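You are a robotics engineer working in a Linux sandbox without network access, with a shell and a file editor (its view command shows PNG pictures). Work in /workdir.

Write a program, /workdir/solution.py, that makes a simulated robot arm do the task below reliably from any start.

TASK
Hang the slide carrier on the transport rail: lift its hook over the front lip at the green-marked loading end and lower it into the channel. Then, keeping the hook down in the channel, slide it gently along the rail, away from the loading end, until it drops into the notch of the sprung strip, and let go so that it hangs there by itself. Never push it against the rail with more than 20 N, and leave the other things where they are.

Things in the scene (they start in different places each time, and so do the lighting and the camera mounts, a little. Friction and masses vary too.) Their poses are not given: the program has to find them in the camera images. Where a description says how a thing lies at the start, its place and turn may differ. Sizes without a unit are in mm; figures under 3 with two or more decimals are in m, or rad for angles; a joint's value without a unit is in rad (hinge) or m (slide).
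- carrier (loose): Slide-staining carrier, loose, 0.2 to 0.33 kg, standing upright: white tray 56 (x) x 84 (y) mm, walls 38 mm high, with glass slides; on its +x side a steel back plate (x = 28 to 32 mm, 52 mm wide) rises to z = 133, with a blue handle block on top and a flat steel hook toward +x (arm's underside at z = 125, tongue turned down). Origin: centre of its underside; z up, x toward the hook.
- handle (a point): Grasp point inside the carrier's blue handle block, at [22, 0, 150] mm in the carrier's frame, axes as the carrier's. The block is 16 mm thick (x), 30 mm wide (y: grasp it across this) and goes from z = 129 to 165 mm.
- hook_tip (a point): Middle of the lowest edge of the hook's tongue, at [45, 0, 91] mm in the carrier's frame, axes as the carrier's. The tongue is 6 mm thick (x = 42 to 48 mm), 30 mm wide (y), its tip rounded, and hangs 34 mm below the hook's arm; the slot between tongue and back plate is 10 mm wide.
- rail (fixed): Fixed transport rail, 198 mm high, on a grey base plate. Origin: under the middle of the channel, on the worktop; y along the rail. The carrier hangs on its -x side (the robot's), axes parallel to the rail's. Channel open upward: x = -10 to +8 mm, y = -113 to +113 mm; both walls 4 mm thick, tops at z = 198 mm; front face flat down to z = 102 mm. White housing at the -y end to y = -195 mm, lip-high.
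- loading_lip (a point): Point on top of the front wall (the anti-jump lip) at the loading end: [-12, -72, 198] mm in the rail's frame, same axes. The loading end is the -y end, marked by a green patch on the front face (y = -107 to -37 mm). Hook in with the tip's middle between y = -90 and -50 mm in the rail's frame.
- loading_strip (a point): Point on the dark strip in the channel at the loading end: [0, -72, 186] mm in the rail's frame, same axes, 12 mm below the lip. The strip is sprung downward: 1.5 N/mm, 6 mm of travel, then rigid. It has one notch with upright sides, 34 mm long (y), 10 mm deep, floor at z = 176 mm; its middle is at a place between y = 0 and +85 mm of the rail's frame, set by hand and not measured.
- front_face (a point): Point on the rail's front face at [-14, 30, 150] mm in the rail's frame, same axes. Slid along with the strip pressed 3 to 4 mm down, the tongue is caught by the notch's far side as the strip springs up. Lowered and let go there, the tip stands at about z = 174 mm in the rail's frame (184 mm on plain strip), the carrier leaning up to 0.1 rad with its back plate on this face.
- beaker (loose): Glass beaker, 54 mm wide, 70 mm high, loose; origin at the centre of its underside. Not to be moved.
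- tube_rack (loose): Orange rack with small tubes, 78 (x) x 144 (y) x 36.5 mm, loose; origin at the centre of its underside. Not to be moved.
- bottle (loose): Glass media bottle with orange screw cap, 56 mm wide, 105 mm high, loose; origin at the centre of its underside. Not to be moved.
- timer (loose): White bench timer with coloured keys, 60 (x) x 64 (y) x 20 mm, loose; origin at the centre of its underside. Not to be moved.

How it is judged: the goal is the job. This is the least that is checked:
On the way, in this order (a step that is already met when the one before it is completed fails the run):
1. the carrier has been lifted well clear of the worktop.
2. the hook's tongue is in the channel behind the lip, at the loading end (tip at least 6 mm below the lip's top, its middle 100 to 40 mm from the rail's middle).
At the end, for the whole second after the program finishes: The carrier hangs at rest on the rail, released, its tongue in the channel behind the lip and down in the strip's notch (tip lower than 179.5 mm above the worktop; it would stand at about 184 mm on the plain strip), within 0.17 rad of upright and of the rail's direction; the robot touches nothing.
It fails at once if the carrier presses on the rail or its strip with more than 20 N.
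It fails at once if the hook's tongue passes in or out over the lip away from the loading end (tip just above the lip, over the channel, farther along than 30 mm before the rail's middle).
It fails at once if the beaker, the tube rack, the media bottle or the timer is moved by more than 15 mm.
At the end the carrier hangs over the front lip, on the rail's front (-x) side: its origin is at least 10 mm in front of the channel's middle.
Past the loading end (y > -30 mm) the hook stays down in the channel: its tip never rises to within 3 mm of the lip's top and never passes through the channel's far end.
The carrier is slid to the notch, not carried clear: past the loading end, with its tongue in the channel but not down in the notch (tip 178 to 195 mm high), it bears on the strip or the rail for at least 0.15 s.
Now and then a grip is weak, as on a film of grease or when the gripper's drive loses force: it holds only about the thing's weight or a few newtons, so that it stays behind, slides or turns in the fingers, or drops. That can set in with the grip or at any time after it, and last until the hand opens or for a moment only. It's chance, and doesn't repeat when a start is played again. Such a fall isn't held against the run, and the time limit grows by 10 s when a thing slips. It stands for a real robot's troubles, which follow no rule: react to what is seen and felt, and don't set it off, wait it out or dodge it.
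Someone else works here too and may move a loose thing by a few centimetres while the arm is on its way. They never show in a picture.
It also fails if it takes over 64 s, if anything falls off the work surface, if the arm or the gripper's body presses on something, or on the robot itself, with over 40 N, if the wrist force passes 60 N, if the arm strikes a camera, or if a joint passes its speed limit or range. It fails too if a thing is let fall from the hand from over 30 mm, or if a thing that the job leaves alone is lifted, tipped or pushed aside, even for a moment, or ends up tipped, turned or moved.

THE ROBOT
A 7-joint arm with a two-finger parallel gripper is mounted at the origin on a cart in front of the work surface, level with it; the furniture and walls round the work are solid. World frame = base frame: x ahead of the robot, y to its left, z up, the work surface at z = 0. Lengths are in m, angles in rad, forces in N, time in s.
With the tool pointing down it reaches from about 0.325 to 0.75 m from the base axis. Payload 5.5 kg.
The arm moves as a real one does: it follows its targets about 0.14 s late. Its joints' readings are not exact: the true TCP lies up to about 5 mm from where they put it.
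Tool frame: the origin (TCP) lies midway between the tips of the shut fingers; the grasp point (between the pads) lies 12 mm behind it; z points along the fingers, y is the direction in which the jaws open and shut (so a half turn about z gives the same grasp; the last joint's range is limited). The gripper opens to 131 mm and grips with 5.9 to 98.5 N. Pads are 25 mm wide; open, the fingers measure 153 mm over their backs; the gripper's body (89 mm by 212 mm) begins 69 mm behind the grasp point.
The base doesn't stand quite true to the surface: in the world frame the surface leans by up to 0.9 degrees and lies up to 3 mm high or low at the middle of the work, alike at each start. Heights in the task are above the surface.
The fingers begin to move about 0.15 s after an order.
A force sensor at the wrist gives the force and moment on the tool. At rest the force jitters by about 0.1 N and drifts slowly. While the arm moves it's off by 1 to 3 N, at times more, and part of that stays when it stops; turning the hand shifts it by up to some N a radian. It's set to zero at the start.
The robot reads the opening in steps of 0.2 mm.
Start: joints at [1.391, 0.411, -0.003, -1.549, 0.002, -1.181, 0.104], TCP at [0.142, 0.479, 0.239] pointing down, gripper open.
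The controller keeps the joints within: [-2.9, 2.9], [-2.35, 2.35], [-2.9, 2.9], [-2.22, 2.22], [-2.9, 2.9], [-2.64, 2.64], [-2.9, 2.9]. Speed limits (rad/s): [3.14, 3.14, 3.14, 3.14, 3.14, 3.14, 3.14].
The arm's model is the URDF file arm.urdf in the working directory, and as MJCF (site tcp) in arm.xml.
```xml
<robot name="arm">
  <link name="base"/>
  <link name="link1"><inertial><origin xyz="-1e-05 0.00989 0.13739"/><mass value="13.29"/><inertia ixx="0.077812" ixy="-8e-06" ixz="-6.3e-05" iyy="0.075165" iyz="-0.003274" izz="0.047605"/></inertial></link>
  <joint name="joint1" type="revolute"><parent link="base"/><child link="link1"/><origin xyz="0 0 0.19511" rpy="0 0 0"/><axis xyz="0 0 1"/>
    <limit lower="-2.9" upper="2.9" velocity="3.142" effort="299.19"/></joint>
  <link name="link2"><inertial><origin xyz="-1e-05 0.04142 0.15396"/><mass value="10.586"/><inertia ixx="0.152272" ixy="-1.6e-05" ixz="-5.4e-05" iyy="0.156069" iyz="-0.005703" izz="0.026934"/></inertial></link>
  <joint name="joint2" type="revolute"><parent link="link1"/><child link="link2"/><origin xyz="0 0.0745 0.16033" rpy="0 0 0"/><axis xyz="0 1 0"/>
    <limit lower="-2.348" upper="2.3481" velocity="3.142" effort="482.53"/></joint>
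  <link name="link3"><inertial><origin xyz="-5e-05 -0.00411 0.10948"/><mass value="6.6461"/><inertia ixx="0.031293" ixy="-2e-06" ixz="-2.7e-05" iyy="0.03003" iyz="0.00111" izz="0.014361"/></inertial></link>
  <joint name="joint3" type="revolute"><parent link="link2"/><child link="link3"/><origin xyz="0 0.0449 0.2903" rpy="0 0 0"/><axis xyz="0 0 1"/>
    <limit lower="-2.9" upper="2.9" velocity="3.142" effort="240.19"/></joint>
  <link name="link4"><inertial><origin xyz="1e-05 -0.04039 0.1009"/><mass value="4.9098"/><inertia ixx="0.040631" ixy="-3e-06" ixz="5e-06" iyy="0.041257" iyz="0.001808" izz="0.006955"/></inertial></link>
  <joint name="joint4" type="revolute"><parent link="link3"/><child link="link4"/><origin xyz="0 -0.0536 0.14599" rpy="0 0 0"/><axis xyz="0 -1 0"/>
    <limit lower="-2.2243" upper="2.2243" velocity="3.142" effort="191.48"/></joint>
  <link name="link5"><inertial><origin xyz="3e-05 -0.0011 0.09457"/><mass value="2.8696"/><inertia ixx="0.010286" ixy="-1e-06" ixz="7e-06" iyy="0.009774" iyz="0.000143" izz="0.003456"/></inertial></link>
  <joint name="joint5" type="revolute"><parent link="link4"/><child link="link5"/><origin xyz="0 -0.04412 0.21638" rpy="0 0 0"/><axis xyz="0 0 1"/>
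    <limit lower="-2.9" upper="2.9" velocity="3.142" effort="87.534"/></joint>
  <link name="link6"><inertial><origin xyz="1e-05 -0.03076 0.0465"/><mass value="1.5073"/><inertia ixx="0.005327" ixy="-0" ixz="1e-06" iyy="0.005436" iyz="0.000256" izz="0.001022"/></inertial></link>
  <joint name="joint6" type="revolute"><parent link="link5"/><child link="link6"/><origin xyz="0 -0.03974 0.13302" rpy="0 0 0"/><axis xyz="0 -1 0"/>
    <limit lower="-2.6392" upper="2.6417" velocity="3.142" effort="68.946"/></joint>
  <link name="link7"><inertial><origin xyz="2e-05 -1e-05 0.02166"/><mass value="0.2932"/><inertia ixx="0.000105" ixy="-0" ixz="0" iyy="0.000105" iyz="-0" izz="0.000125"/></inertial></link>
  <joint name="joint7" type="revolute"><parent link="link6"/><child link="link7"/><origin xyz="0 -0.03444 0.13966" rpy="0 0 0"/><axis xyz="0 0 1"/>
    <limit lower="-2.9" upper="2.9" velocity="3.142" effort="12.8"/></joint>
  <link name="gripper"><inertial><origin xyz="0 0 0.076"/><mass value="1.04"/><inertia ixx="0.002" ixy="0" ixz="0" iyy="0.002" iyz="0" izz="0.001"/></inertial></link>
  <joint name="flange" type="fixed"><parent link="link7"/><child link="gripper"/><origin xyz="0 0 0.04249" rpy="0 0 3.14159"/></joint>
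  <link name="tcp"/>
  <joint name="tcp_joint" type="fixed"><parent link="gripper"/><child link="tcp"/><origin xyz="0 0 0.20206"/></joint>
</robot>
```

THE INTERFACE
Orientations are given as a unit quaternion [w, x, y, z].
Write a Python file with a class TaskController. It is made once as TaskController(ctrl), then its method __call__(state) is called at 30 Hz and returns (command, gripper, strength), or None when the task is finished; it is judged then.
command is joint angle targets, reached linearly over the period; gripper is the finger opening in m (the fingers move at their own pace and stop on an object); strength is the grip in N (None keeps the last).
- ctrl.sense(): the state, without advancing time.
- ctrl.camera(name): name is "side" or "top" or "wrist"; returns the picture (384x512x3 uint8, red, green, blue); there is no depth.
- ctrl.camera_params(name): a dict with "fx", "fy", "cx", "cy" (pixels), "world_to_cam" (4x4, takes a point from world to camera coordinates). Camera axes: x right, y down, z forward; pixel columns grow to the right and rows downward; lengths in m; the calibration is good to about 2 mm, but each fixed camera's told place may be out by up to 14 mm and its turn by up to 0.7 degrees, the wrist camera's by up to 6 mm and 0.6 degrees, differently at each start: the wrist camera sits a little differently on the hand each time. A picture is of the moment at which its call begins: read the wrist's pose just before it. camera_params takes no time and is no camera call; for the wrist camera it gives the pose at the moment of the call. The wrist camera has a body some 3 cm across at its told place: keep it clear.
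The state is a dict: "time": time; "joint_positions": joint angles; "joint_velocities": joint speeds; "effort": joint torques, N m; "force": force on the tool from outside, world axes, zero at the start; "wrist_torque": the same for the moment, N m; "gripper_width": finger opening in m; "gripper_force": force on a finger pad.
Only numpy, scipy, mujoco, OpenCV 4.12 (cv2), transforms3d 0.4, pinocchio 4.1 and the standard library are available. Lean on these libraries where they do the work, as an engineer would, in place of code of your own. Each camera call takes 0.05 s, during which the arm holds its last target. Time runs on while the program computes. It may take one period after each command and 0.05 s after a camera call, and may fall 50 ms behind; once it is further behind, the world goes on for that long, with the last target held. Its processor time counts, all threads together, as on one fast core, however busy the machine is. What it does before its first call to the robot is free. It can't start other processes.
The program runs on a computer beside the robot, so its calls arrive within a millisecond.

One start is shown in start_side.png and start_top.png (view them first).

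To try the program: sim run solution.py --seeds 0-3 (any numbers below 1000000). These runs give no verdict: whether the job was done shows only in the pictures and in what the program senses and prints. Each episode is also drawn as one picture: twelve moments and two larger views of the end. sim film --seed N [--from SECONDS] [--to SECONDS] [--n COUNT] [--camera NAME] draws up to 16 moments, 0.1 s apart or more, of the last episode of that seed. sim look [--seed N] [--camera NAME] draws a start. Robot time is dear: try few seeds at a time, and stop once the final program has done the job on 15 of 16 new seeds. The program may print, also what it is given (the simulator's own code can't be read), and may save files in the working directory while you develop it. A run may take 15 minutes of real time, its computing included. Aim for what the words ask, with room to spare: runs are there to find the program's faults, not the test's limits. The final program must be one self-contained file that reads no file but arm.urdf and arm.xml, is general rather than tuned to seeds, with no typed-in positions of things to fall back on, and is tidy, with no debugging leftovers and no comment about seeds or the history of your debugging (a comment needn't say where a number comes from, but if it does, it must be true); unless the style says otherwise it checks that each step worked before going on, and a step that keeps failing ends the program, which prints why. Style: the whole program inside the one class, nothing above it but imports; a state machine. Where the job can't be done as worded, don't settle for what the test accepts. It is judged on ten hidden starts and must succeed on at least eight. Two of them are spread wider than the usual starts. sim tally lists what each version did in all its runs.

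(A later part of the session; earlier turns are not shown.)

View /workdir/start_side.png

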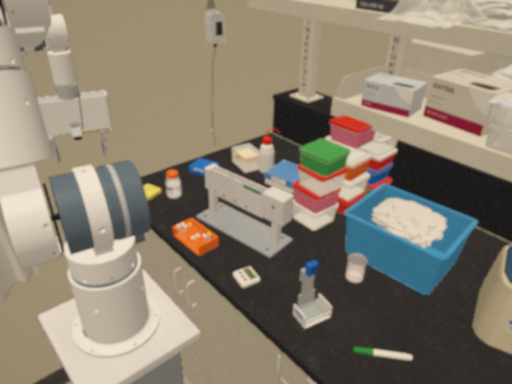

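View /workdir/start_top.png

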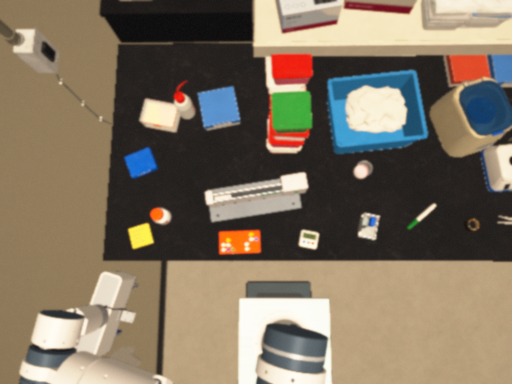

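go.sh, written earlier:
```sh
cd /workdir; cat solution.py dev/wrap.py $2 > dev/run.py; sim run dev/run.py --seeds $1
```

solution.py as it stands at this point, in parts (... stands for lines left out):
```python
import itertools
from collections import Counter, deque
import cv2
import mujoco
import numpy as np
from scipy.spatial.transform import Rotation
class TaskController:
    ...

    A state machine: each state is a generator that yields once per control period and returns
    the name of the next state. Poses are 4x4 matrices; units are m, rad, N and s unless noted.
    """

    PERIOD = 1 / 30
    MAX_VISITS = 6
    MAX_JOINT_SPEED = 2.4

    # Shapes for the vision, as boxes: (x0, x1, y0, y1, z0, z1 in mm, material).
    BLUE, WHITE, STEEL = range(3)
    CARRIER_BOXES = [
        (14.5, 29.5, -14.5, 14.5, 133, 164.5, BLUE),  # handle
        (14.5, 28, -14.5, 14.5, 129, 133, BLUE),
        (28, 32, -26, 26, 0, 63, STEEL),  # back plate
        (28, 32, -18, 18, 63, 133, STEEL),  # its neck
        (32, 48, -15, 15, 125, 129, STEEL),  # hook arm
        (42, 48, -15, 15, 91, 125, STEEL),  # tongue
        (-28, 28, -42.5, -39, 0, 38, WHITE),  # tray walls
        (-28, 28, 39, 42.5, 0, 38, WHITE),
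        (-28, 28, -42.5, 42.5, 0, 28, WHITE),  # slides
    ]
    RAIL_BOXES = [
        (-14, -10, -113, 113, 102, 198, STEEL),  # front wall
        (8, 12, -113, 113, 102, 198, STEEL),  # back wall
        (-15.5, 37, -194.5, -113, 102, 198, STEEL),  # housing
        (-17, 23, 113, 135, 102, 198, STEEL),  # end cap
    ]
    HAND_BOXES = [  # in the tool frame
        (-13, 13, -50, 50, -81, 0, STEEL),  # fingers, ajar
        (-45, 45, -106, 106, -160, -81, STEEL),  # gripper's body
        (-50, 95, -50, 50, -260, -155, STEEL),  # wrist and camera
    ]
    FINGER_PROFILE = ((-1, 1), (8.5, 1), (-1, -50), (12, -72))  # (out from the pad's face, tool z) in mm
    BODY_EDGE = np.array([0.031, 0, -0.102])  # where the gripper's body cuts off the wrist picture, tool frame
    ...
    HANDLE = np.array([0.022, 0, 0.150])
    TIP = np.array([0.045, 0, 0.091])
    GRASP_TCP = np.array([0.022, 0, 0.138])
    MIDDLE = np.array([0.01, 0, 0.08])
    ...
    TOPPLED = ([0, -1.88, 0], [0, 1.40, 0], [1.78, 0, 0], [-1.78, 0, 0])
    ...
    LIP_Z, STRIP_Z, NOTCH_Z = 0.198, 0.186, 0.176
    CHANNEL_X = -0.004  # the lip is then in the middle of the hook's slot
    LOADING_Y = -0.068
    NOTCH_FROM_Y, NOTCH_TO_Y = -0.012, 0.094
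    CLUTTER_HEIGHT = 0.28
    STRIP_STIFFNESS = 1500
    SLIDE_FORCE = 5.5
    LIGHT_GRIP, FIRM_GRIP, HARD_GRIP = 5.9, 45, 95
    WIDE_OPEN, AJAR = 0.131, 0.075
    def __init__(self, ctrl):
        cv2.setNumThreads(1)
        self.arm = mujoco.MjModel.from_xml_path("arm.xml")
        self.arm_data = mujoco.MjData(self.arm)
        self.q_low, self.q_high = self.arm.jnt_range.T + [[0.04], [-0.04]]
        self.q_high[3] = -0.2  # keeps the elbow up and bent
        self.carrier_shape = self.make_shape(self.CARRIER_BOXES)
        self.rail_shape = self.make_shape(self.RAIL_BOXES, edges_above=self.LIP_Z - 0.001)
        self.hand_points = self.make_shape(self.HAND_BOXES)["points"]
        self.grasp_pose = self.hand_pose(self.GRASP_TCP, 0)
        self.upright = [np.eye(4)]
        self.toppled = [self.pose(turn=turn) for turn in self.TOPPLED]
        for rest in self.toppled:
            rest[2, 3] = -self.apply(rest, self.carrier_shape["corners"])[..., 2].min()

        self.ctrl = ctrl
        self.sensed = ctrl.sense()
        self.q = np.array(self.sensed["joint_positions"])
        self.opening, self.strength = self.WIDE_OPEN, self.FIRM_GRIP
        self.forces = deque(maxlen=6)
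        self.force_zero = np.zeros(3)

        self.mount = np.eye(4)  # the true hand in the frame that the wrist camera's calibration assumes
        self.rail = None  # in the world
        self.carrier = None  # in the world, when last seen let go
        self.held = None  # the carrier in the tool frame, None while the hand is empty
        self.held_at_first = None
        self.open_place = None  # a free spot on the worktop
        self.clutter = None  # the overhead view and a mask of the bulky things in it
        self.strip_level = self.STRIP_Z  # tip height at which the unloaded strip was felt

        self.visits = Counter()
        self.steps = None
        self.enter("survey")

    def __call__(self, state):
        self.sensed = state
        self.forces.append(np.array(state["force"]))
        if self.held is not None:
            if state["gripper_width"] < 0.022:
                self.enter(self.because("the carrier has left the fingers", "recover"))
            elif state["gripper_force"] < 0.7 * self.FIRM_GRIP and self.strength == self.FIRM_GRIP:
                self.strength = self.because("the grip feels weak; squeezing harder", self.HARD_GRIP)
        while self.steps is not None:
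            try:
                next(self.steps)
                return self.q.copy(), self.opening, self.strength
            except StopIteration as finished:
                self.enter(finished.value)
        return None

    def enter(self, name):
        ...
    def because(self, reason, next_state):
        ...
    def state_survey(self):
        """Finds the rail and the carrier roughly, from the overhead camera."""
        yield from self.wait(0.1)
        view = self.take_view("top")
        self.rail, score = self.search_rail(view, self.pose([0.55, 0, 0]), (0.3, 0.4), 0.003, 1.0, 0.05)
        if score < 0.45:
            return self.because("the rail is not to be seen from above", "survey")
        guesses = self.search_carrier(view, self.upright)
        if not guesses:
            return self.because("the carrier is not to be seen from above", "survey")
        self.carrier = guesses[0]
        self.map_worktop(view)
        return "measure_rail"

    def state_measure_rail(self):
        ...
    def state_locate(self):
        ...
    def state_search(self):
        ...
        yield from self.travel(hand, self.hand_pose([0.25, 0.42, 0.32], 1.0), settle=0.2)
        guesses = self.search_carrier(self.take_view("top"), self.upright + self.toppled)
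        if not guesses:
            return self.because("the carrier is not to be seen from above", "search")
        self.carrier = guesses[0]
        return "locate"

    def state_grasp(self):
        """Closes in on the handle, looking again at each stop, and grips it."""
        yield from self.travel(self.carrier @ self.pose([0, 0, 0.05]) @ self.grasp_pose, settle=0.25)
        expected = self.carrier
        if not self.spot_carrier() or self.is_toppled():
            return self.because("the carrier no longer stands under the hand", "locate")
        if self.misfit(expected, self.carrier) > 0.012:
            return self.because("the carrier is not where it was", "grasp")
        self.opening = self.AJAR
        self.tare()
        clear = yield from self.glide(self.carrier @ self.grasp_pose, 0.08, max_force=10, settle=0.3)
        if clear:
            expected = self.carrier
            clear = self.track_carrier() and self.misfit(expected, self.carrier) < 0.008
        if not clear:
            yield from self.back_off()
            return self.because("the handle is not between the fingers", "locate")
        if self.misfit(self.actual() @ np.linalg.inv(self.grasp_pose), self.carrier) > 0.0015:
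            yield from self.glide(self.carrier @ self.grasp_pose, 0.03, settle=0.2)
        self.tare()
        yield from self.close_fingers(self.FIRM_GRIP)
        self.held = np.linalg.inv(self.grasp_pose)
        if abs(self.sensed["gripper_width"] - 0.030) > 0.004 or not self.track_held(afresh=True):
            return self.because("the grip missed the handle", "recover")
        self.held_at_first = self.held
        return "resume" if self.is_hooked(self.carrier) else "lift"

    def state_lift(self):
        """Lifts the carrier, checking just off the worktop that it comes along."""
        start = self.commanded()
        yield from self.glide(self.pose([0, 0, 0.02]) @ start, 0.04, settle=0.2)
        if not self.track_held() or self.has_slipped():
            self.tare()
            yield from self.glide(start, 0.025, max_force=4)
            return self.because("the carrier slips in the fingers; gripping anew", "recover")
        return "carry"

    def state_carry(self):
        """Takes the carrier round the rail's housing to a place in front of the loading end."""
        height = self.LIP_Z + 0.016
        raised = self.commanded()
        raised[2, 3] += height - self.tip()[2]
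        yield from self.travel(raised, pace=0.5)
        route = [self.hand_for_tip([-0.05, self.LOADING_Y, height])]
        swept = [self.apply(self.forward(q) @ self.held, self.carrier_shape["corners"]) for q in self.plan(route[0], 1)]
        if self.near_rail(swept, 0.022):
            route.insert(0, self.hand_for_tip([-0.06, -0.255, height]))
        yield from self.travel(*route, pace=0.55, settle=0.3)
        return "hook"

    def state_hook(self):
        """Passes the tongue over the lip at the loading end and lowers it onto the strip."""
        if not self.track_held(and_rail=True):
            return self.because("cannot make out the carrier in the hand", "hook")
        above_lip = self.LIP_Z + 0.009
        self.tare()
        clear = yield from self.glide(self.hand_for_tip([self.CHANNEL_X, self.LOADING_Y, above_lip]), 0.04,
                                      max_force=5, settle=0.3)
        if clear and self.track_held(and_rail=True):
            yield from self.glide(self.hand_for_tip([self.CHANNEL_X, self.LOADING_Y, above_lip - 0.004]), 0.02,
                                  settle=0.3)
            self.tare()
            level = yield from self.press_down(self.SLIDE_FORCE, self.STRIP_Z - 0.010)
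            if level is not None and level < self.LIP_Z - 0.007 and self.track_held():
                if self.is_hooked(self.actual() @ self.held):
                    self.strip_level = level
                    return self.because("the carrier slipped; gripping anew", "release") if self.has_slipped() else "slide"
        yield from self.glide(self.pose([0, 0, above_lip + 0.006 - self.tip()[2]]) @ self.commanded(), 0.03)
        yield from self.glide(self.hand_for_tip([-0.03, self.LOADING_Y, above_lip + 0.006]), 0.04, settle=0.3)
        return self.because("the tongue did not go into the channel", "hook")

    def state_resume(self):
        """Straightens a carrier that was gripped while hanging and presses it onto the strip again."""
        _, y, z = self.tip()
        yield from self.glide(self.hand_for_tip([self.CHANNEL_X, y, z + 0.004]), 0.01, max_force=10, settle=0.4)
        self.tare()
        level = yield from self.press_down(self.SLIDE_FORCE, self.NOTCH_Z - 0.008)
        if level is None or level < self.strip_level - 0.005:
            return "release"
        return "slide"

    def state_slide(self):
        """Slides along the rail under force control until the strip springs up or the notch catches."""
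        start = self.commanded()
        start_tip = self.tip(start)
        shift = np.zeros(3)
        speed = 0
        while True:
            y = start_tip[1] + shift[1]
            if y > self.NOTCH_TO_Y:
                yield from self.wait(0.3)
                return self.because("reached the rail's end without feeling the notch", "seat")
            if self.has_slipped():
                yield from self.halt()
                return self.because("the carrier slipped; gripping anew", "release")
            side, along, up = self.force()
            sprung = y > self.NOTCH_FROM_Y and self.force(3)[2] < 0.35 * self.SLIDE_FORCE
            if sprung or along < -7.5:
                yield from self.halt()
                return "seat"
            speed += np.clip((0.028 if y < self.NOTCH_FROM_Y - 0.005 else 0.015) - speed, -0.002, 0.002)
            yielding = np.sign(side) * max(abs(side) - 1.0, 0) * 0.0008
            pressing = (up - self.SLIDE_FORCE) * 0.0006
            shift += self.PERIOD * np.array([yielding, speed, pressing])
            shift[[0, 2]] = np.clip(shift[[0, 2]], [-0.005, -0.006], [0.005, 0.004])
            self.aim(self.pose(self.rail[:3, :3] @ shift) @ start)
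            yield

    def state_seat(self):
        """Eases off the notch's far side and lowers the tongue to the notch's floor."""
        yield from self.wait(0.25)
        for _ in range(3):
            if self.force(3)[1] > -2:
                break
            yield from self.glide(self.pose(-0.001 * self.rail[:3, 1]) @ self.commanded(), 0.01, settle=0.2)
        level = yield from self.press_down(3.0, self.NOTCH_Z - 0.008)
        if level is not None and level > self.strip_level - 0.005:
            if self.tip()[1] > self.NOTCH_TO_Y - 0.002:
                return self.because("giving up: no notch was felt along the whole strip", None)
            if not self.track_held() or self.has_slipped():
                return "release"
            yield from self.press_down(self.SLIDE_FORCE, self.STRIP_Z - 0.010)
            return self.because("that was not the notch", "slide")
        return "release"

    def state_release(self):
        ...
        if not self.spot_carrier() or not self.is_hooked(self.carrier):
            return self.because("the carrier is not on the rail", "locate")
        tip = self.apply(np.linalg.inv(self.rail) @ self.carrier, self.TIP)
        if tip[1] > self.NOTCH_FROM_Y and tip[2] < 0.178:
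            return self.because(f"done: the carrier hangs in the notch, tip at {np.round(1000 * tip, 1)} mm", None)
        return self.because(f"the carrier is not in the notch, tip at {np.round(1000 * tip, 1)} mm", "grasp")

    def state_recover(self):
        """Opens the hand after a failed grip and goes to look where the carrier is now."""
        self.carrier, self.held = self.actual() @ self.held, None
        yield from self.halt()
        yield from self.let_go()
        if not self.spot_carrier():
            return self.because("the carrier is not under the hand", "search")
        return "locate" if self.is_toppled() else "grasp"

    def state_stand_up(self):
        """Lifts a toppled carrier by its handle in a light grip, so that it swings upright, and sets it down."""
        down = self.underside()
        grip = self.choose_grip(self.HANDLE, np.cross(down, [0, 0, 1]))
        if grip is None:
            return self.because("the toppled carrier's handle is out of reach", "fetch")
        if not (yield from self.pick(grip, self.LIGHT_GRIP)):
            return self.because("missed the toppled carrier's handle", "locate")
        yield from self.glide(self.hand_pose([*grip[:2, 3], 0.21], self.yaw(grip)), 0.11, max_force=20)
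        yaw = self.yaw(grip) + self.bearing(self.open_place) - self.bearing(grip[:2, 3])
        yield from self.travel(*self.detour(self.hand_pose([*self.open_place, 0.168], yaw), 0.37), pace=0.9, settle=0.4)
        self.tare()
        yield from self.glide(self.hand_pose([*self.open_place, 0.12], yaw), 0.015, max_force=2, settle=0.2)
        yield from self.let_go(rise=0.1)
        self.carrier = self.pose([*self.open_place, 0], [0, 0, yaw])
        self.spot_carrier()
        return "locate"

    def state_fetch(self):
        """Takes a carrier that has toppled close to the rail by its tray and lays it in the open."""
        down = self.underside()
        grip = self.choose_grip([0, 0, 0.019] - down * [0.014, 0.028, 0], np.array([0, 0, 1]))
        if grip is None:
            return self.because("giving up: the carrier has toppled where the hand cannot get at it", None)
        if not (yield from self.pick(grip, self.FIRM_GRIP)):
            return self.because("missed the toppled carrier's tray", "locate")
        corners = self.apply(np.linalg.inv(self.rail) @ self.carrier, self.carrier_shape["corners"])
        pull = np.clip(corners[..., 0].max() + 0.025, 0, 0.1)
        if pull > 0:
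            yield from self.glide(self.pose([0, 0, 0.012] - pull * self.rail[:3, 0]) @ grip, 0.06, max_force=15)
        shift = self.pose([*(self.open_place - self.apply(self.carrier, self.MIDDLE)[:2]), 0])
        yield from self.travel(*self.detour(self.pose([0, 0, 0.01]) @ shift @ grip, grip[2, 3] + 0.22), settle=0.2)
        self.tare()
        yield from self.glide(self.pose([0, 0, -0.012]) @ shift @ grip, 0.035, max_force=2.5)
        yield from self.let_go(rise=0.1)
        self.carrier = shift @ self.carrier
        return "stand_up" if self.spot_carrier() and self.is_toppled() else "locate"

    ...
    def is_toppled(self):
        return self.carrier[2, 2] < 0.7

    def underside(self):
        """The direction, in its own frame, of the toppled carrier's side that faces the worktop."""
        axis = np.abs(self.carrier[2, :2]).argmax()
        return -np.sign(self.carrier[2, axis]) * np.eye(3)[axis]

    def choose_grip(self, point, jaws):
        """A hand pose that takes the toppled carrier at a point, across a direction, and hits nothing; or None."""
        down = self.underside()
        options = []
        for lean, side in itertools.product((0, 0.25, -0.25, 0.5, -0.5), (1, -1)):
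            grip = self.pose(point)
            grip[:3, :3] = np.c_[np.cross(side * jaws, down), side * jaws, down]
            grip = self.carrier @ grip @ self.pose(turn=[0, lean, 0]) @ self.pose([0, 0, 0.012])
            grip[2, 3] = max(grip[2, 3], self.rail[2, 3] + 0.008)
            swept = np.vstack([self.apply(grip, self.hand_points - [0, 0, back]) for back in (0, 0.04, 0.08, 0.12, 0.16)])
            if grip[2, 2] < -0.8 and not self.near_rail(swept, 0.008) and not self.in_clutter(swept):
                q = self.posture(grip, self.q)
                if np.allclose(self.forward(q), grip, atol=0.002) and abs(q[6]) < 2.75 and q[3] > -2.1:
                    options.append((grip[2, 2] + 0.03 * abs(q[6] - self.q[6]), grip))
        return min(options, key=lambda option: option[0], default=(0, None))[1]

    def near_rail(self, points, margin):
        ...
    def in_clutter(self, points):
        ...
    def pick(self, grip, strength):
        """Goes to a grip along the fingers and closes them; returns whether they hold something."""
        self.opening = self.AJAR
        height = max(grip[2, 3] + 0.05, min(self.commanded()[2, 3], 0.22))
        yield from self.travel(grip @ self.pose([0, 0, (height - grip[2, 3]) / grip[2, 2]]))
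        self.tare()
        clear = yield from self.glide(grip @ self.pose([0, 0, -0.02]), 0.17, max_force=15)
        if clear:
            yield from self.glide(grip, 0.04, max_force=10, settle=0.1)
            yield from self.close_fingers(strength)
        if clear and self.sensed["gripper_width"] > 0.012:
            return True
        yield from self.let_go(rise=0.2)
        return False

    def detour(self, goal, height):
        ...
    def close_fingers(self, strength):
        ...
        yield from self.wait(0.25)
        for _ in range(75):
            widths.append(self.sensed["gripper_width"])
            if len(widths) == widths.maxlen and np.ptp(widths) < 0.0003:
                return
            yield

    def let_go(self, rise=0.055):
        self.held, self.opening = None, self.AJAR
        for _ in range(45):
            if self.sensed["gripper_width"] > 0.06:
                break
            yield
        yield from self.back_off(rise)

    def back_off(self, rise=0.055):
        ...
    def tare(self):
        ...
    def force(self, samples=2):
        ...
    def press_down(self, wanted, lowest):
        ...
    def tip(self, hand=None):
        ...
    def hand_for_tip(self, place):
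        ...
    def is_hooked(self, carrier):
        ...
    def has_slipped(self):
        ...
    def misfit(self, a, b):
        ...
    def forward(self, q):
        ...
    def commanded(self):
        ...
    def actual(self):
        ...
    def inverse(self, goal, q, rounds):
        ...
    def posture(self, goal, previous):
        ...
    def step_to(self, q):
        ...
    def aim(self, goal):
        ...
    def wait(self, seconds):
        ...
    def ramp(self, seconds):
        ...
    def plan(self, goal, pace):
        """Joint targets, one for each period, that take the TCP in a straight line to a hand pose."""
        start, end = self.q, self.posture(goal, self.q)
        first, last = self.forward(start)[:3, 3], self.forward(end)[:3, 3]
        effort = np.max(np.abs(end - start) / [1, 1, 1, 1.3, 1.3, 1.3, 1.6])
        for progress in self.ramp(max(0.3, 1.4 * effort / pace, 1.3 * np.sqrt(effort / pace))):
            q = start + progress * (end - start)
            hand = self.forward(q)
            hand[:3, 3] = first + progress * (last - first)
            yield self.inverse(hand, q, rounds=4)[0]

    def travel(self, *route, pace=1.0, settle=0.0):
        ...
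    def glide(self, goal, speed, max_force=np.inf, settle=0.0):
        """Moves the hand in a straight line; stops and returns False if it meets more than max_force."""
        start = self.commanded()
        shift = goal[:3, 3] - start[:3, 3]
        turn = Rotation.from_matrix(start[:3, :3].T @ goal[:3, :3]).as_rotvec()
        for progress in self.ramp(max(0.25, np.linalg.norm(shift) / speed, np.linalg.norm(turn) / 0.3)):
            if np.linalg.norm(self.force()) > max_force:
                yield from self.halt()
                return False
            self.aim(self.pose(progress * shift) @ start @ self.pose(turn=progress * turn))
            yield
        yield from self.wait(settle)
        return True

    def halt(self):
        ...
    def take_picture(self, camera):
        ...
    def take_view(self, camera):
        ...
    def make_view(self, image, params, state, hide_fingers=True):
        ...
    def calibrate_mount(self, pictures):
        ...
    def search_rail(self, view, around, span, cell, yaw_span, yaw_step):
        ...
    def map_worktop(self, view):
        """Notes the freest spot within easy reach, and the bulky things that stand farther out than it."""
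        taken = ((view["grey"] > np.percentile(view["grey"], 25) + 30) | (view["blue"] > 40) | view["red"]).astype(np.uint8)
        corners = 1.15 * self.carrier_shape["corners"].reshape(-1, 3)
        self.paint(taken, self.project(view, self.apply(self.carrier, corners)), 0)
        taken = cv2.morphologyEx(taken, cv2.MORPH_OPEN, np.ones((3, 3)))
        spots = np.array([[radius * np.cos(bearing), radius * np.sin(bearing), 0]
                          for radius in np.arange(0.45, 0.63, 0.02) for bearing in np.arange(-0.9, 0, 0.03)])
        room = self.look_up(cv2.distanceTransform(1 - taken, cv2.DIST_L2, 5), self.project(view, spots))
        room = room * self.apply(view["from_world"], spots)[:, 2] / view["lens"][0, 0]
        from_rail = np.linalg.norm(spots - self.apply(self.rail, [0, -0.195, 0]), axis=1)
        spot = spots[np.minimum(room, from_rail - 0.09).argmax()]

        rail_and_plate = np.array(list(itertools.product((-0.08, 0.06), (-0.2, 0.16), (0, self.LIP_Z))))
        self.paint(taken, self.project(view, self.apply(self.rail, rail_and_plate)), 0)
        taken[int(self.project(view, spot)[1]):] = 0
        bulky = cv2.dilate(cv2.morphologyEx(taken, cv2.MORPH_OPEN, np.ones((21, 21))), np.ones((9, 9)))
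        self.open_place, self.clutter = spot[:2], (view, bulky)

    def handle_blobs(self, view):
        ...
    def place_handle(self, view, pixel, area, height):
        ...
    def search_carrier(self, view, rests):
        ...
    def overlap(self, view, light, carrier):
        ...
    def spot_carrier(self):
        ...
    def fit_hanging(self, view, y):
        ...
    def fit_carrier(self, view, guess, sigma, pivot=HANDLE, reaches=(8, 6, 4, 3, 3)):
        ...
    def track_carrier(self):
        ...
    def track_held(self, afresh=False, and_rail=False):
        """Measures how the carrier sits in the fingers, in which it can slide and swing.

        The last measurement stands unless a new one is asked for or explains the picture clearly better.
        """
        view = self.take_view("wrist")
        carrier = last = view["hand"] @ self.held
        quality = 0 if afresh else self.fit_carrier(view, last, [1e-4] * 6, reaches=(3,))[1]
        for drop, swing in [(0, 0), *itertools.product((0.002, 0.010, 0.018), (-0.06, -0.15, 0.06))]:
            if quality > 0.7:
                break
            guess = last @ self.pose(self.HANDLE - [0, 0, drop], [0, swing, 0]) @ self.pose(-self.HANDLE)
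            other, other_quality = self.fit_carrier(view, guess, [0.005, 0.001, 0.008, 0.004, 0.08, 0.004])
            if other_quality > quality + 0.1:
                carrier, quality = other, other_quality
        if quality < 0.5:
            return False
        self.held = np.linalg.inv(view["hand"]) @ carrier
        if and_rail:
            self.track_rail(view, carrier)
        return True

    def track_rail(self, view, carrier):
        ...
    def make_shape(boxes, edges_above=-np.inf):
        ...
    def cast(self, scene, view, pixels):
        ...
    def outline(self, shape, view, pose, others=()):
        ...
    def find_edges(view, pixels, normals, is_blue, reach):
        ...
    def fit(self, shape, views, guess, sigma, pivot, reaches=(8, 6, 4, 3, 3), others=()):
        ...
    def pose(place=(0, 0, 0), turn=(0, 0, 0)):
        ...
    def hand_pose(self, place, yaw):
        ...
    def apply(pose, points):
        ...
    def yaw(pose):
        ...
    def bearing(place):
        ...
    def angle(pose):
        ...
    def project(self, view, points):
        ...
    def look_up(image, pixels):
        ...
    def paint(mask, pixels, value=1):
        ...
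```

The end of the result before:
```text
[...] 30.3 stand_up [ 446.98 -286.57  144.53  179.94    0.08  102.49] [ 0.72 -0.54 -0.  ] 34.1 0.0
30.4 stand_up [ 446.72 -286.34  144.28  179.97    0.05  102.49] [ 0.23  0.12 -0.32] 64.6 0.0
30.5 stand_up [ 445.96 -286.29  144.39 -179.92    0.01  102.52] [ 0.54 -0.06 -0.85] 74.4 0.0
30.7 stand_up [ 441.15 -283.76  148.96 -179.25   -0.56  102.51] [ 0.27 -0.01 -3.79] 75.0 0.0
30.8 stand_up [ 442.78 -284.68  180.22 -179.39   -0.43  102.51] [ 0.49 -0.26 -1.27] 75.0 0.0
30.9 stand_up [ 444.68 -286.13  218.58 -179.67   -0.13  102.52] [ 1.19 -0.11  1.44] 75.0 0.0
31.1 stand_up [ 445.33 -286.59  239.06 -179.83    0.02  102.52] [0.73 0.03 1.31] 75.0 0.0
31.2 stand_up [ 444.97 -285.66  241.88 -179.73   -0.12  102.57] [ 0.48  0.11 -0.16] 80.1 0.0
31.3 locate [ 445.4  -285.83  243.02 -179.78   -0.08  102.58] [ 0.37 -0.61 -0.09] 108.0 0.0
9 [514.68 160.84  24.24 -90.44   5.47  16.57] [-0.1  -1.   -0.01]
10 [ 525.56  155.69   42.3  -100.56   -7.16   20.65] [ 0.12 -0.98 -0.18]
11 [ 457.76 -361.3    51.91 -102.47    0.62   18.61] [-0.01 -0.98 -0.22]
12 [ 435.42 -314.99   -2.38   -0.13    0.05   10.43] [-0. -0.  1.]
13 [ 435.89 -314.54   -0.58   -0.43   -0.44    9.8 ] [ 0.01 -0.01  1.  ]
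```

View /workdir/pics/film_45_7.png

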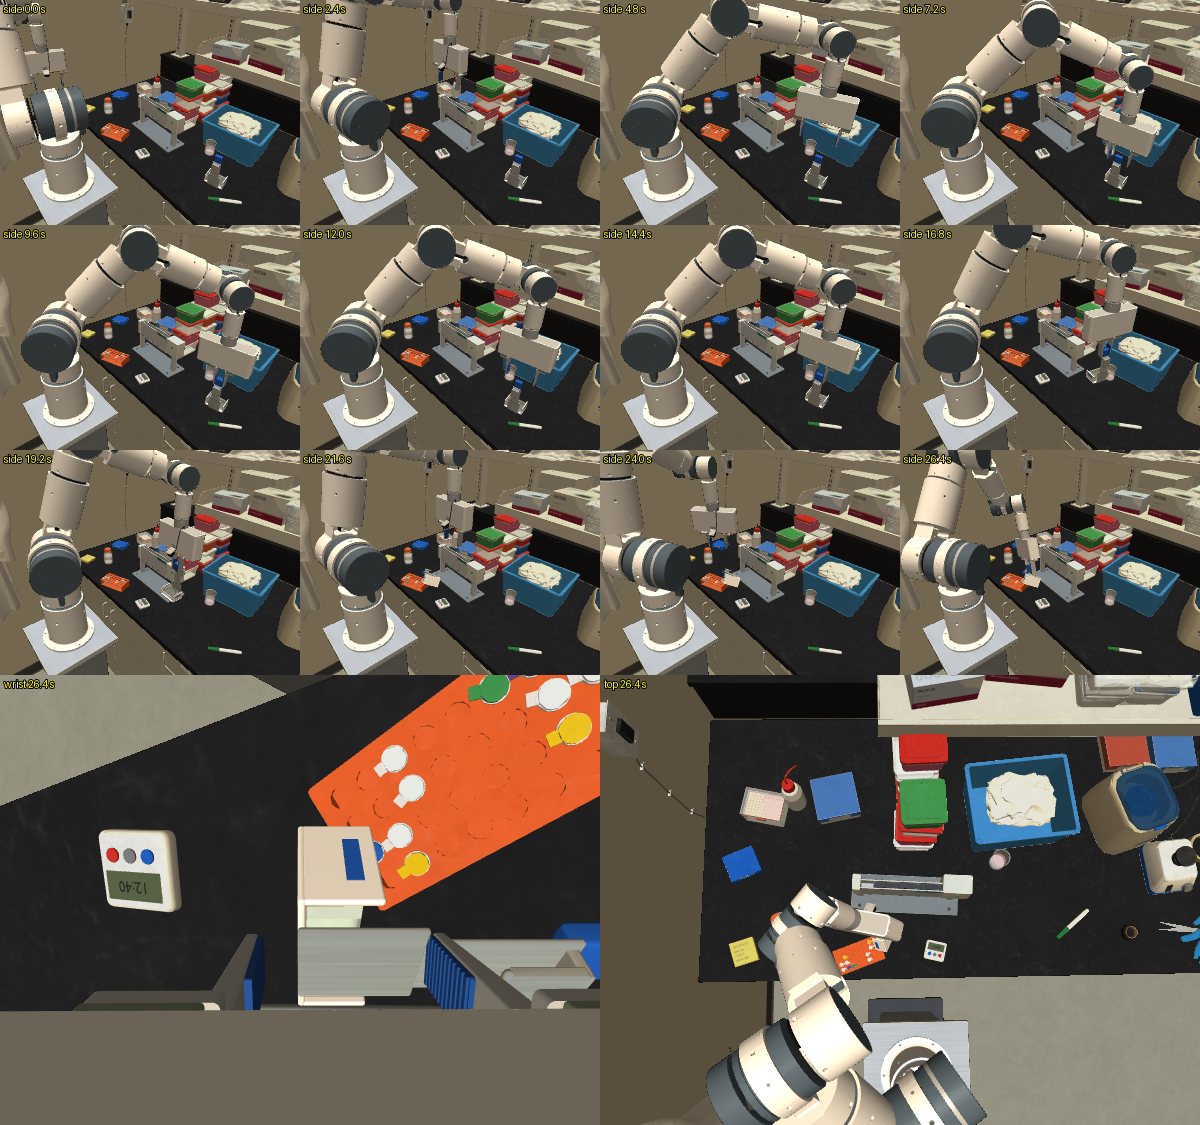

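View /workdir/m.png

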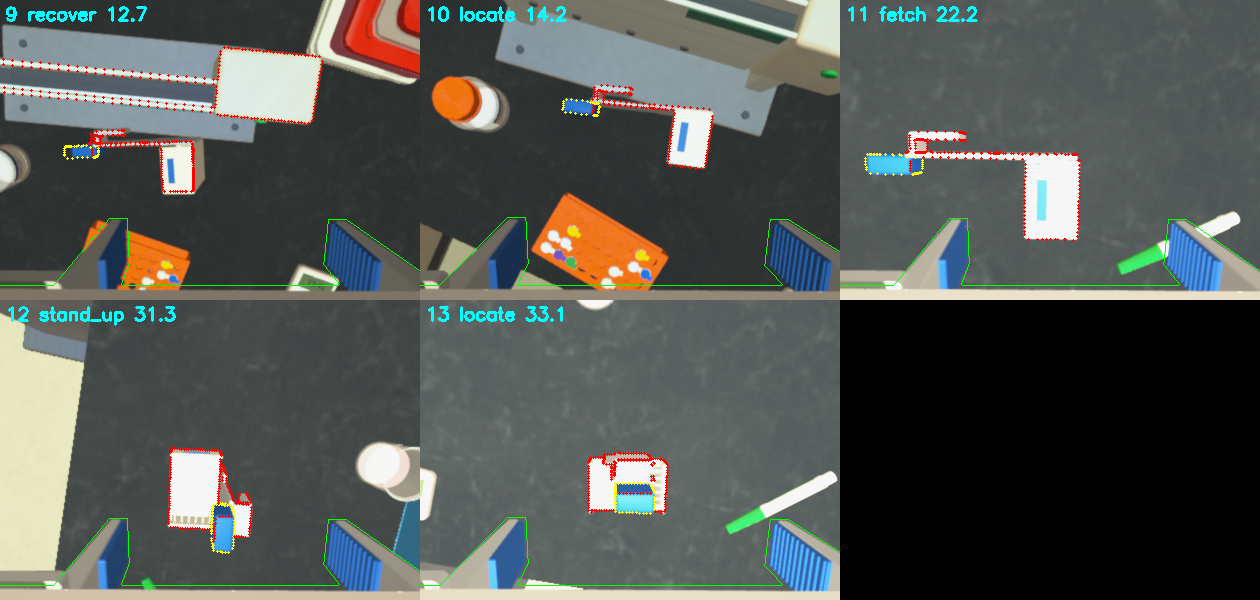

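```bash
cd /workdir; python3 - <<'E'
s=open('solution.py').read()
def rep(a,b):
    global s
    assert s.count(a)==1,(a,s.count(a));s=s.replace(a,b)
def between(a,b,new):
    global s
    i=s.index(a);j=s.index(b,i);s=s[:i]+new+s[j:]
between("    def ramp(","    def plan(","")
rep('''        for progress in self.ramp(max(0.3, 1.4 * effort / pace, 1.3 * np.sqrt(effort / pace))):
''','''        seconds = max(0.3, 1.4 * effort / pace, 1.3 * np.sqrt(effort / pace))
        for u in np.linspace(0, 1, int(seconds / self.PERIOD) + 2)[1:]:
            progress = u ** 3 * (10 - 15 * u + 6 * u ** 2)
''')
rep('''        for progress in self.ramp(max(0.25, np.linalg.norm(shift) / speed, np.linalg.norm(turn) / 0.3)):
''','''        seconds = max(np.linalg.norm(shift) / speed, np.linalg.norm(turn) / 0.4)
        rates = np.convolve(np.ones(int(seconds / self.PERIOD) + 1), np.hanning(10)[1:-1])
        for progress in np.cumsum(rates) / rates.sum():
''')
rep('"""Moves the hand in a straight line; stops','"""Moves the hand straight, at no more than speed; stops')
between("    def state_grasp","    def state_resume",'''    def state_grasp(self):
        """Closes in on the handle, looking again at each stop, and grips it."""
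        self.opening = self.widest_opening(self.carrier @ self.grasp_pose)
        yield from self.travel(self.carrier @ self.pose([0, 0, 0.045]) @ self.grasp_pose, settle=0.25)
        expected = self.carrier
        if not self.spot_carrier() or self.is_toppled():
            return self.because("the carrier no longer stands under the hand", "locate")
        if self.misfit(expected, self.carrier) > 0.012:
            return self.because("the carrier is not where it was", "grasp")
        self.tare()
        clear = yield from self.glide(self.carrier @ self.grasp_pose, 0.06, max_force=10, settle=0.3)
        if clear:
            expected = self.carrier
            clear = self.track_carrier() and self.misfit(expected, self.carrier) < 0.008
        if not clear:
            yield from self.back_off()
            return self.because("the handle is not between the fingers", "locate")
        if self.misfit(self.actual() @ np.linalg.inv(self.grasp_pose), self.carrier) > 0.0015:
            yield from self.glide(self.carrier @ self.grasp_pose, 0.02, settle=0.2)
        yield from self.close_fingers(self.FIRM_GRIP)
        self.held = np.linalg.inv(self.grasp_pose)
        if abs(self.sensed["gripper_width"] - self.HANDLE_WIDTH) > 0.004 or not self.track_held(afresh=True):
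            return self.because("the grip missed the handle", "recover")
        self.held_at_first = self.held
        return "resume" if self.is_hooked(self.carrier) else "lift"

    def state_lift(self):
        """Lifts the carrier, checking just off the worktop that it comes along."""
        start = self.commanded()
        yield from self.glide(self.pose([0, 0, 0.015]) @ start, 0.05, settle=0.2)
        if not self.track_held() or self.has_slipped():
            self.tare()
            yield from self.glide(start, 0.015, max_force=3)
            return self.because("the carrier slips in the fingers; gripping anew", "recover")
        return "carry"

    def state_carry(self):
        """Takes the carrier round the rail's housing to a place in front of the loading end."""
        height = self.LIP_Z + 0.016
        raised = self.commanded()
        raised[2, 3] += height - self.tip()[2]
        raised[:2, 3] *= min(1, self.REACH_WHEN_RAISED / np.hypot(*raised[:2, 3]))
        yield from self.glide(raised, 0.15)
        route = [self.hand_for_tip([-0.05, self.LOADING_Y, height])]
        swept = [self.apply(self.forward(q) @ self.held, self.carrier_shape["corners"]) for q in self.plan(route[0], 1)]
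        if self.near_rail(swept, 0.022) and self.tip()[1] < -0.2:
            route.insert(0, self.hand_for_tip([-0.06, -0.255, height]))
        yield from self.travel(*route, pace=0.55, settle=0.3)
        return "hook"

    def state_hook(self):
        """Passes the tongue over the lip at the loading end and lowers it onto the strip."""
        if not self.track_held(and_rail=True):
            yield from self.wait(0.4)
            return self.because("cannot make out the carrier in the hand", "hook")
        x, y = self.entry_x, self.LOADING_Y
        self.tare()
        clear = yield from self.glide(self.hand_for_tip([x, y, self.LIP_Z + 0.011]), 0.045, max_force=5, settle=0.3)
        if not clear:
            self.entry_x -= 0.002
        elif self.track_held(and_rail=True):
            yield from self.glide(self.hand_for_tip([x, y, self.LIP_Z + 0.004]), 0.025, settle=0.3)
            self.tare()
            level = yield from self.press_down(self.SLIDE_FORCE, self.STRIP_Z - 0.010)
            if self.track_held() and self.is_hooked(self.actual() @ self.held):
                if level is None or self.has_slipped():
                    return self.because("the carrier slipped; gripping anew", "release")
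                self.strip_level = level
                return "slide"
            self.entry_x += 0.002  # the tongue has come down on the lip or in front of it
        yield from self.glide(self.pose([0, 0, self.LIP_Z + 0.016 - self.tip()[2]]) @ self.commanded(), 0.04)
        yield from self.glide(self.hand_for_tip([-0.03, y, self.LIP_Z + 0.016]), 0.05, settle=0.3)
        return self.because("the tongue did not go into the channel", "hook")

''')
between("    def state_resume","    def state_slide",'''    def state_resume(self):
        """Straightens a carrier that was gripped while hanging and presses it onto the strip again."""
        _, y, z = self.tip()
        yield from self.glide(self.hand_for_tip([self.CHANNEL_X, y, z + 0.004]), 0.015, max_force=10, settle=0.4)
        self.tare()
        level = yield from self.press_down(self.SLIDE_FORCE, self.NOTCH_Z - 0.008)
        self.notch_felt = level is not None and level < self.strip_level - 0.005
        return "release" if level is None or self.notch_felt else "slide"

''')
between("        if level is not None and level > self.strip_level","    def state_recover",'''        if level is None or not self.track_held() or self.has_slipped():
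            return "release"
        self.notch_felt = level < self.strip_level - 0.005
        if self.notch_felt:
            return "release"
        if self.tip()[1] > self.NOTCH_TO_Y - 0.003:
            return self.because("giving up: no notch was felt along the whole strip", None)
        yield from self.press_down(self.SLIDE_FORCE, self.STRIP_Z - 0.010)
        return self.because("that was not the notch", "slide")

    def state_release(self):
        """Lets go and checks by eye where the carrier hangs."""
        self.carrier = self.actual() @ self.held
        yield from self.let_go()
        if not self.spot_carrier() or not self.is_hooked(self.carrier):
            return self.because("the carrier is not on the rail", "locate")
        tip = self.apply(np.linalg.inv(self.rail) @ self.carrier, self.TIP)
        if tip[1] > self.NOTCH_FROM_Y and tip[2] < (0.1795 if self.notch_felt else 0.177):
            return self.because(f"done: the carrier hangs in the notch, tip at {np.round(1000 * tip, 1)} mm", None)
        return self.because(f"the carrier is not in the notch, tip at {np.round(1000 * tip, 1)} mm", "grasp")

''')
rep("        self.strip_level = self.STRIP_Z  # tip height at which the unloaded strip was felt\n","        self.entry_x = self.CHANNEL_X\n        self.strip_level = self.STRIP_Z  # tip height at which the unloaded strip was felt\n        self.notch_felt = False\n")
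rep("    MIDDLE = ","    HANDLE_WIDTH = 0.030\n    MIDDLE = ")
rep("    MAX_JOINT_SPEED = 2.4\n","    MAX_JOINT_SPEED = 2.4\n    REACH_WHEN_RAISED = 0.70\n")
rep('state["gripper_width"] < 0.022','state["gripper_width"] < self.HANDLE_WIDTH - 0.008')
between("    def let_go","    def tare",'''    def widest_opening(self, grip):
        """The most that the fingers may be open at a grip without coming near the rail."""
        for opening in (0.11, self.AJAR):
            backs = list(itertools.product((-0.013, 0.013), np.array([-1, 1]) * (opening / 2 + 0.012), [0]))
            if not self.near_rail(self.apply(grip, backs), 0.01):
                return opening
        return 0.05

    def let_go(self, rise=0.065):
        self.held, self.opening = None, max(self.sensed["gripper_width"], self.HANDLE_WIDTH) + 0.03
        for _ in range(45):
            if self.sensed["gripper_width"] > min(self.opening, self.WIDE_OPEN) - 0.006:
                break
            yield
        yield from self.back_off(rise)

    def back_off(self, rise=0.065):
        """Draws the hand back along its fingers and opens it wide."""
        yield from self.glide(self.commanded() @ self.pose([0, 0, -rise]), 0.2)
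        self.opening = self.WIDE_OPEN
        yield from self.wait(0.4)

''')
rep('''        if quality < 0.5:
            return False
        self.held = np.linalg.inv(view["hand"]) @ carrier
''','''        if quality < 0.5 or self.misfit(carrier, view["hand"] @ np.linalg.inv(self.grasp_pose)) > 0.028:
            return False
        self.held = np.linalg.inv(view["hand"]) @ carrier
''')
# toppled handling
rep("self.choose_grip(self.HANDLE, np.cross(down, [0, 0, 1]))","self.choose_grip(self.HANDLE, np.cross(down, [0, 0, 1]), 0.012)")
rep('''        grip = self.choose_grip([0, 0, 0.019] - down * [0.014, 0.028, 0], np.array([0, 0, 1]))
        if grip is None:''','''        grip = self.choose_grip([-0.007, -0.02 * down[1], 0.019], np.array([0, 0, 1]), 0)
        if grip is None or down[0] < 0:  # lying on its back, the plate covers the tray''')
rep("def choose_grip(self, point, jaws):","def choose_grip(self, point, jaws, depth):")
rep('''"""A hand pose that takes the toppled carrier at a point, across a direction, and hits nothing; or None."""''','''"""A clear hand pose with the fingertips a depth beyond a point of the toppled carrier, or None."""''')
rep("@ self.pose([0, 0, 0.012])\n","@ self.pose([0, 0, depth])\n")
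rep("0.21], self.yaw(grip)), 0.11,","0.21], self.yaw(grip)), 0.15,")
rep("0.12], yaw), 0.015, max_force=2, settle=0.2)","0.12], yaw), 0.018, max_force=2, settle=0.2)")
rep("@ grip, 0.06, max_force=15)","@ grip, 0.06, max_force=10)")
rep("@ shift @ grip, 0.035, max_force=2.5)","@ shift @ grip, 0.01, max_force=2)")
rep("self.pose([0, 0, 0.01]) @ shift @ grip, grip[2, 3] + 0.22), settle=0.2)","self.pose([0, 0, 0.008]) @ shift @ grip, grip[2, 3] + 0.22), settle=0.3)")
rep("self.pose([0, 0, -0.012]) @ shift","self.pose([0, 0, -0.016]) @ shift")
rep("grip @ self.pose([0, 0, -0.02]), 0.17, max_force=15)","grip @ self.pose([0, 0, -0.028]), 0.2, max_force=12)")
rep("yield from self.glide(grip, 0.04, max_force=10, settle=0.1)","yield from self.glide(grip, 0.02, max_force=6, settle=0.1)")
rep('''        bulky = cv2.dilate(cv2.morphologyEx(taken, cv2.MORPH_OPEN, np.ones((21, 21))), np.ones((9, 9)))''','''        taken = cv2.morphologyEx(taken, cv2.MORPH_CLOSE, np.ones((3, 3)))
        bulky = cv2.dilate(cv2.morphologyEx(taken, cv2.MORPH_OPEN, np.ones((21, 21))), np.ones((9, 9)))''')
rep('''        guesses = self.search_carrier(view, self.upright)
        if not guesses:
            return self.because("the carrier is not to be seen from above", "survey")''','''        guesses = self.search_carrier(view, self.upright) or self.search_carrier(self.take_view("side"), self.upright)
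        if not guesses:
            return self.because("the carrier is not to be seen", "survey")''')
rep("roughly, from the overhead camera.","roughly, with the fixed cameras.")
open('solution.py','w').write(s)
E
dev/py "
D=pickle.load(open(sorted(glob.glob('data/p0*'))[0],'rb'))
for f in sorted(glob.glob('data/p0*')):
  D=pickle.load(open(f,'rb'));vs=[s.make_view(*D[n],None) for n in('top','side')]
  for v in vs:
    g=s.search_carrier(v,s.upright);print(sh(g[0]) if g else None)
D=pickle.load(open(sorted(glob.glob('data/p0*'))[0],'rb'))
cv2.imwrite('m.png',np.hstack([cv2.resize(D['top'][0][40:200,240:460],None,fx=4,fy=4),cv2.resize(D['side'][0][110:270,280:500],None,fx=4,fy=4)])[...,::-1])
"; bash dev/go.sh 5,7,11 dev/drop.py
```

View /workdir/m.png

```text
[ 567.77 -359.03    0.      0.      0.    160.  ]
[ 546.56 -358.47    0.      0.      0.    150.  ]
[ 452.72 -351.35    0.      0.      0.     40.  ]
[ 457.09 -374.29    0.      0.      0.     30.  ]
seed 5: ran (30.32 s, 0.95 s of it while the program computed)
  peaks (forces smoothed over 0.04 s; joint_speed as a share of its limit): {'wrist_N': 3.63, 'joint_speed': 0.67}
  printed:
    [0.0] -> survey 
    [0.1] -> measure_rail 
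    [2.8] -> locate 
    [4.4] -> grasp 
    [7.3] -> lift tip [-126.8 -338.2   93. ] F [-0.4  0.2 -0.2] held [ 21.5  -0.  149.3   0.    0.   -0. ] lvl 186.0
    [8.1] -> carry tip [-127.3 -337.7  107.3] F [-0.1 -0.  -2.7] held [ 21.5  -0.  149.3   0.    0.   -0. ] lvl 186.0
    DROP at [ -69.  -139.5  215.9]
     10.8 s: the grip feels weak; squeezing harder
     11.3 s: the carrier has left the fingers
    [11.3] -> recover tip [-50.6 -71.3 217.1] F [-0.1  0.4 -0.2] held [ 21.5  -0.  149.3   0.    0.   -0. ] lvl 186.0
    [12.7] -> locate 
     14.2 s: the carrier is not under the hand
    [14.2] -> search 
    [15.9] -> locate 
     17.4 s: the carrier is not under the hand
    [17.4] -> search 
    [19.1] -> locate 
     20.6 s: the carrier is not under the hand
    [20.6] -> search 
    [22.4] -> locate 
     23.9 s: the carrier is not under the hand
    [23.9] -> search 
    [25.6] -> locate 
     27.1 s: the carrier is not under the hand
    [27.1] -> search 
    [28.8] -> locate 
     28.8 s: giving up: 'locate' was tried 6 times
    tag 532970 q p-1:0.88 r2:0.92 c3:0.95 c4:0.93 c5:0.88 c6:0.89 c7:0.88 r8:0.93 c8:0.72
seed 7: ran (58.68 s, 0.54 s of it while the program computed)
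  peaks (forces smoothed over 0.04 s; joint_speed as a share of its limit): {'wrist_N': 28.2, 'joint_speed': 0.66}
  printed:
    [0.0] -> survey 
    [0.1] -> measure_rail 
    [3.1] -> locate 
    [5.5] -> grasp 
    [8.4] -> lift tip [ -49.3 -463.6   93.4] F [-0.1  0.  -0.5] held [ 22.7   0.1 150.3   0.1   0.2  -0. ] lvl 186.0
    [9.2] -> carry tip [ -49.6 -463.4  107.6] F [ 0.1 -0.  -2.8] held [ 22.7   0.1 150.3   0.1   0.2  -0. ] lvl 186.0
    DROP at [ -53.3 -140.8  214.6]
     15.2 s: the grip feels weak; squeezing harder
     15.7 s: the carrier has left the fingers
    [15.7] -> recover tip [-50.4 -68.8 215. ] F [ 0.3 -0.8 -0.2] held [ 22.7   0.1 150.3   0.1   0.2  -0. ] lvl 186.0
    [17.1] -> locate 
    [18.6] -> stand_up 
    [31.3] -> locate 
     32.0 s: the carrier is not under the hand
    [32.0] -> search 
    [35.1] -> locate 
    [37.7] -> grasp 
    [40.6] -> lift tip [  40.8 -400.9   93.7] F [-0.2  0.1  0.5] held [ 22.   -0.  150.1   0.    0.1  -0. ] lvl 186.0
    [41.4] -> carry tip [  40.3 -400.7  107.8] F [-0.3  0.1 -2.6] held [ 22.   -0.  150.1   0.    0.1  -0. ] lvl 186.0
    [45.1] -> hook tip [-50.5 -68.8 214.7] F [-0.   0.1 -2.7] held [ 22.   -0.  150.1   0.    0.1  -0. ] lvl 186.0
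    [49.5] -> slide tip [ -3.8 -68.1 183. ] F [-1.   0.   5.7] held [ 22.   -0.  150.1   0.    0.1  -0. ] lvl 186.7
    [54.3] -> seat tip [ -4.5  24.2 182.4] F [0.2 0.8 0.5] held [ 22.   -0.  150.1   0.    0.1  -0. ] lvl 186.7
    [56.0] -> release tip [ -4.4  24.6 174.8] F [-0.4  0.2  2.9] held [ 22.   -0.  150.1   0.    0.1  -0. ] lvl 186.7
     57.3 s: done: the carrier hangs in the notch, tip at [ -4.6  24.1 174.9] mm
    [57.3] -> None 
    tag 519006 q p-1:0.80 r2:0.94 c3:0.97 c4:0.85 c5:0.82 c6:0.79 c7:0.79 r8:0.94 c8:0.94 c9:0.84 c13:0.95 c14:0.92 c15:0.90 c16:0.91 c17:0.90 c18:0.92 r18:0.97 c19:0.86 r19:0.99 c20:0.88 c21:0.90 r22:0.94 c22:0.78
seed 11: ran (57.48 s, 0.59 s of it while the program computed)
  peaks (forces smoothed over 0.04 s; joint_speed as a share of its limit): {'wrist_N': 8.52, 'joint_speed': 0.66}
  printed:
    [0.0] -> survey 
    [0.1] -> measure_rail 
    [3.1] -> locate 
    [4.8] -> grasp 
    [7.7] -> lift tip [ -48.8 -486.3   93.5] F [-0.1 -0.1 -0.4] held [ 22.7  -0.2 150.    0.1   0.1   0. ] lvl 186.0
    [8.5] -> carry tip [ -49.5 -486.6  107.7] F [-0.2  0.  -3. ] held [ 22.7  -0.2 150.    0.1   0.1   0. ] lvl 186.0
    DROP at [ -51.5 -300.5  216.1]
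     11.9 s: the grip feels weak; squeezing harder
     12.4 s: the carrier has left the fingers
    [12.4] -> recover tip [ -57.7 -257.8  216.1] F [-0.5 -0.1  0.1] held [ 22.7  -0.2 150.    0.1   0.1   0. ] lvl 186.0
    [13.8] -> locate 
    [15.2] -> stand_up 
     15.2 s: the toppled carrier's handle is out of reach
    [15.2] -> fetch 
    [25.7] -> stand_up 
    [36.0] -> locate 
    [37.8] -> grasp 
    [40.7] -> lift tip [-117.2 -413.5   92.4] F [-0.2  0.1  0.7] held [ 21.4  -0.4 149.5   0.1  -0.   -0. ] lvl 186.0
    [41.5] -> carry tip [-118.  -413.5  106.7] F [-0.1 -0.1 -2.8] held [ 21.4  -0.4 149.5   0.1  -0.   -0. ] lvl 186.0
    [44.6] -> hook tip [-50.  -69.2 214.3] F [-0.3 -0.4 -2.6] held [ 21.4  -0.4 149.5   0.1  -0.   -0. ] lvl 186.0
    [49.2] -> slide tip [ -3.6 -68.3 180.8] F [-0.2  0.7  5.5] held [ 21.4  -0.4 149.5   0.1  -0.   -0. ] lvl 184.4
    [53.1] -> seat tip [ -4.7  10.2 179.7] F [ 0.1  0.4 -0.1] held [ 21.4  -0.4 149.5   0.1  -0.   -0. ] lvl 184.4
    [54.8] -> release tip [ -4.7  10.9 172.3] F [-0.4  0.   3. ] held [ 21.4  -0.4 149.5   0.1  -0.   -0. ] lvl 184.4
     56.1 s: done: the carrier hangs in the notch, tip at [ -5.2  10.9 173.8] mm
    [56.1] -> None 
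    tag 535692 q p-1:0.95 r2:0.89 c3:0.96 c4:0.87 c5:0.90 c6:0.91 c7:0.90 c8:0.74 c9:0.74 c10:0.97 c11:0.93 c12:0.95 c13:0.81 c14:0.79 c15:0.84 c16:0.82 c17:0.89 r17:0.75 c18:0.82 r18:0.91 c19:0.77 c20:0.86 r21:0.93 c21:0.79
seed 5 drawn, picture: /workdir/pics/film_48_5.png
seed 7 drawn, picture: /workdir/pics/film_48_7.png
seed 11 drawn, picture: /workdir/pics/film_48_11.png
3 run
```

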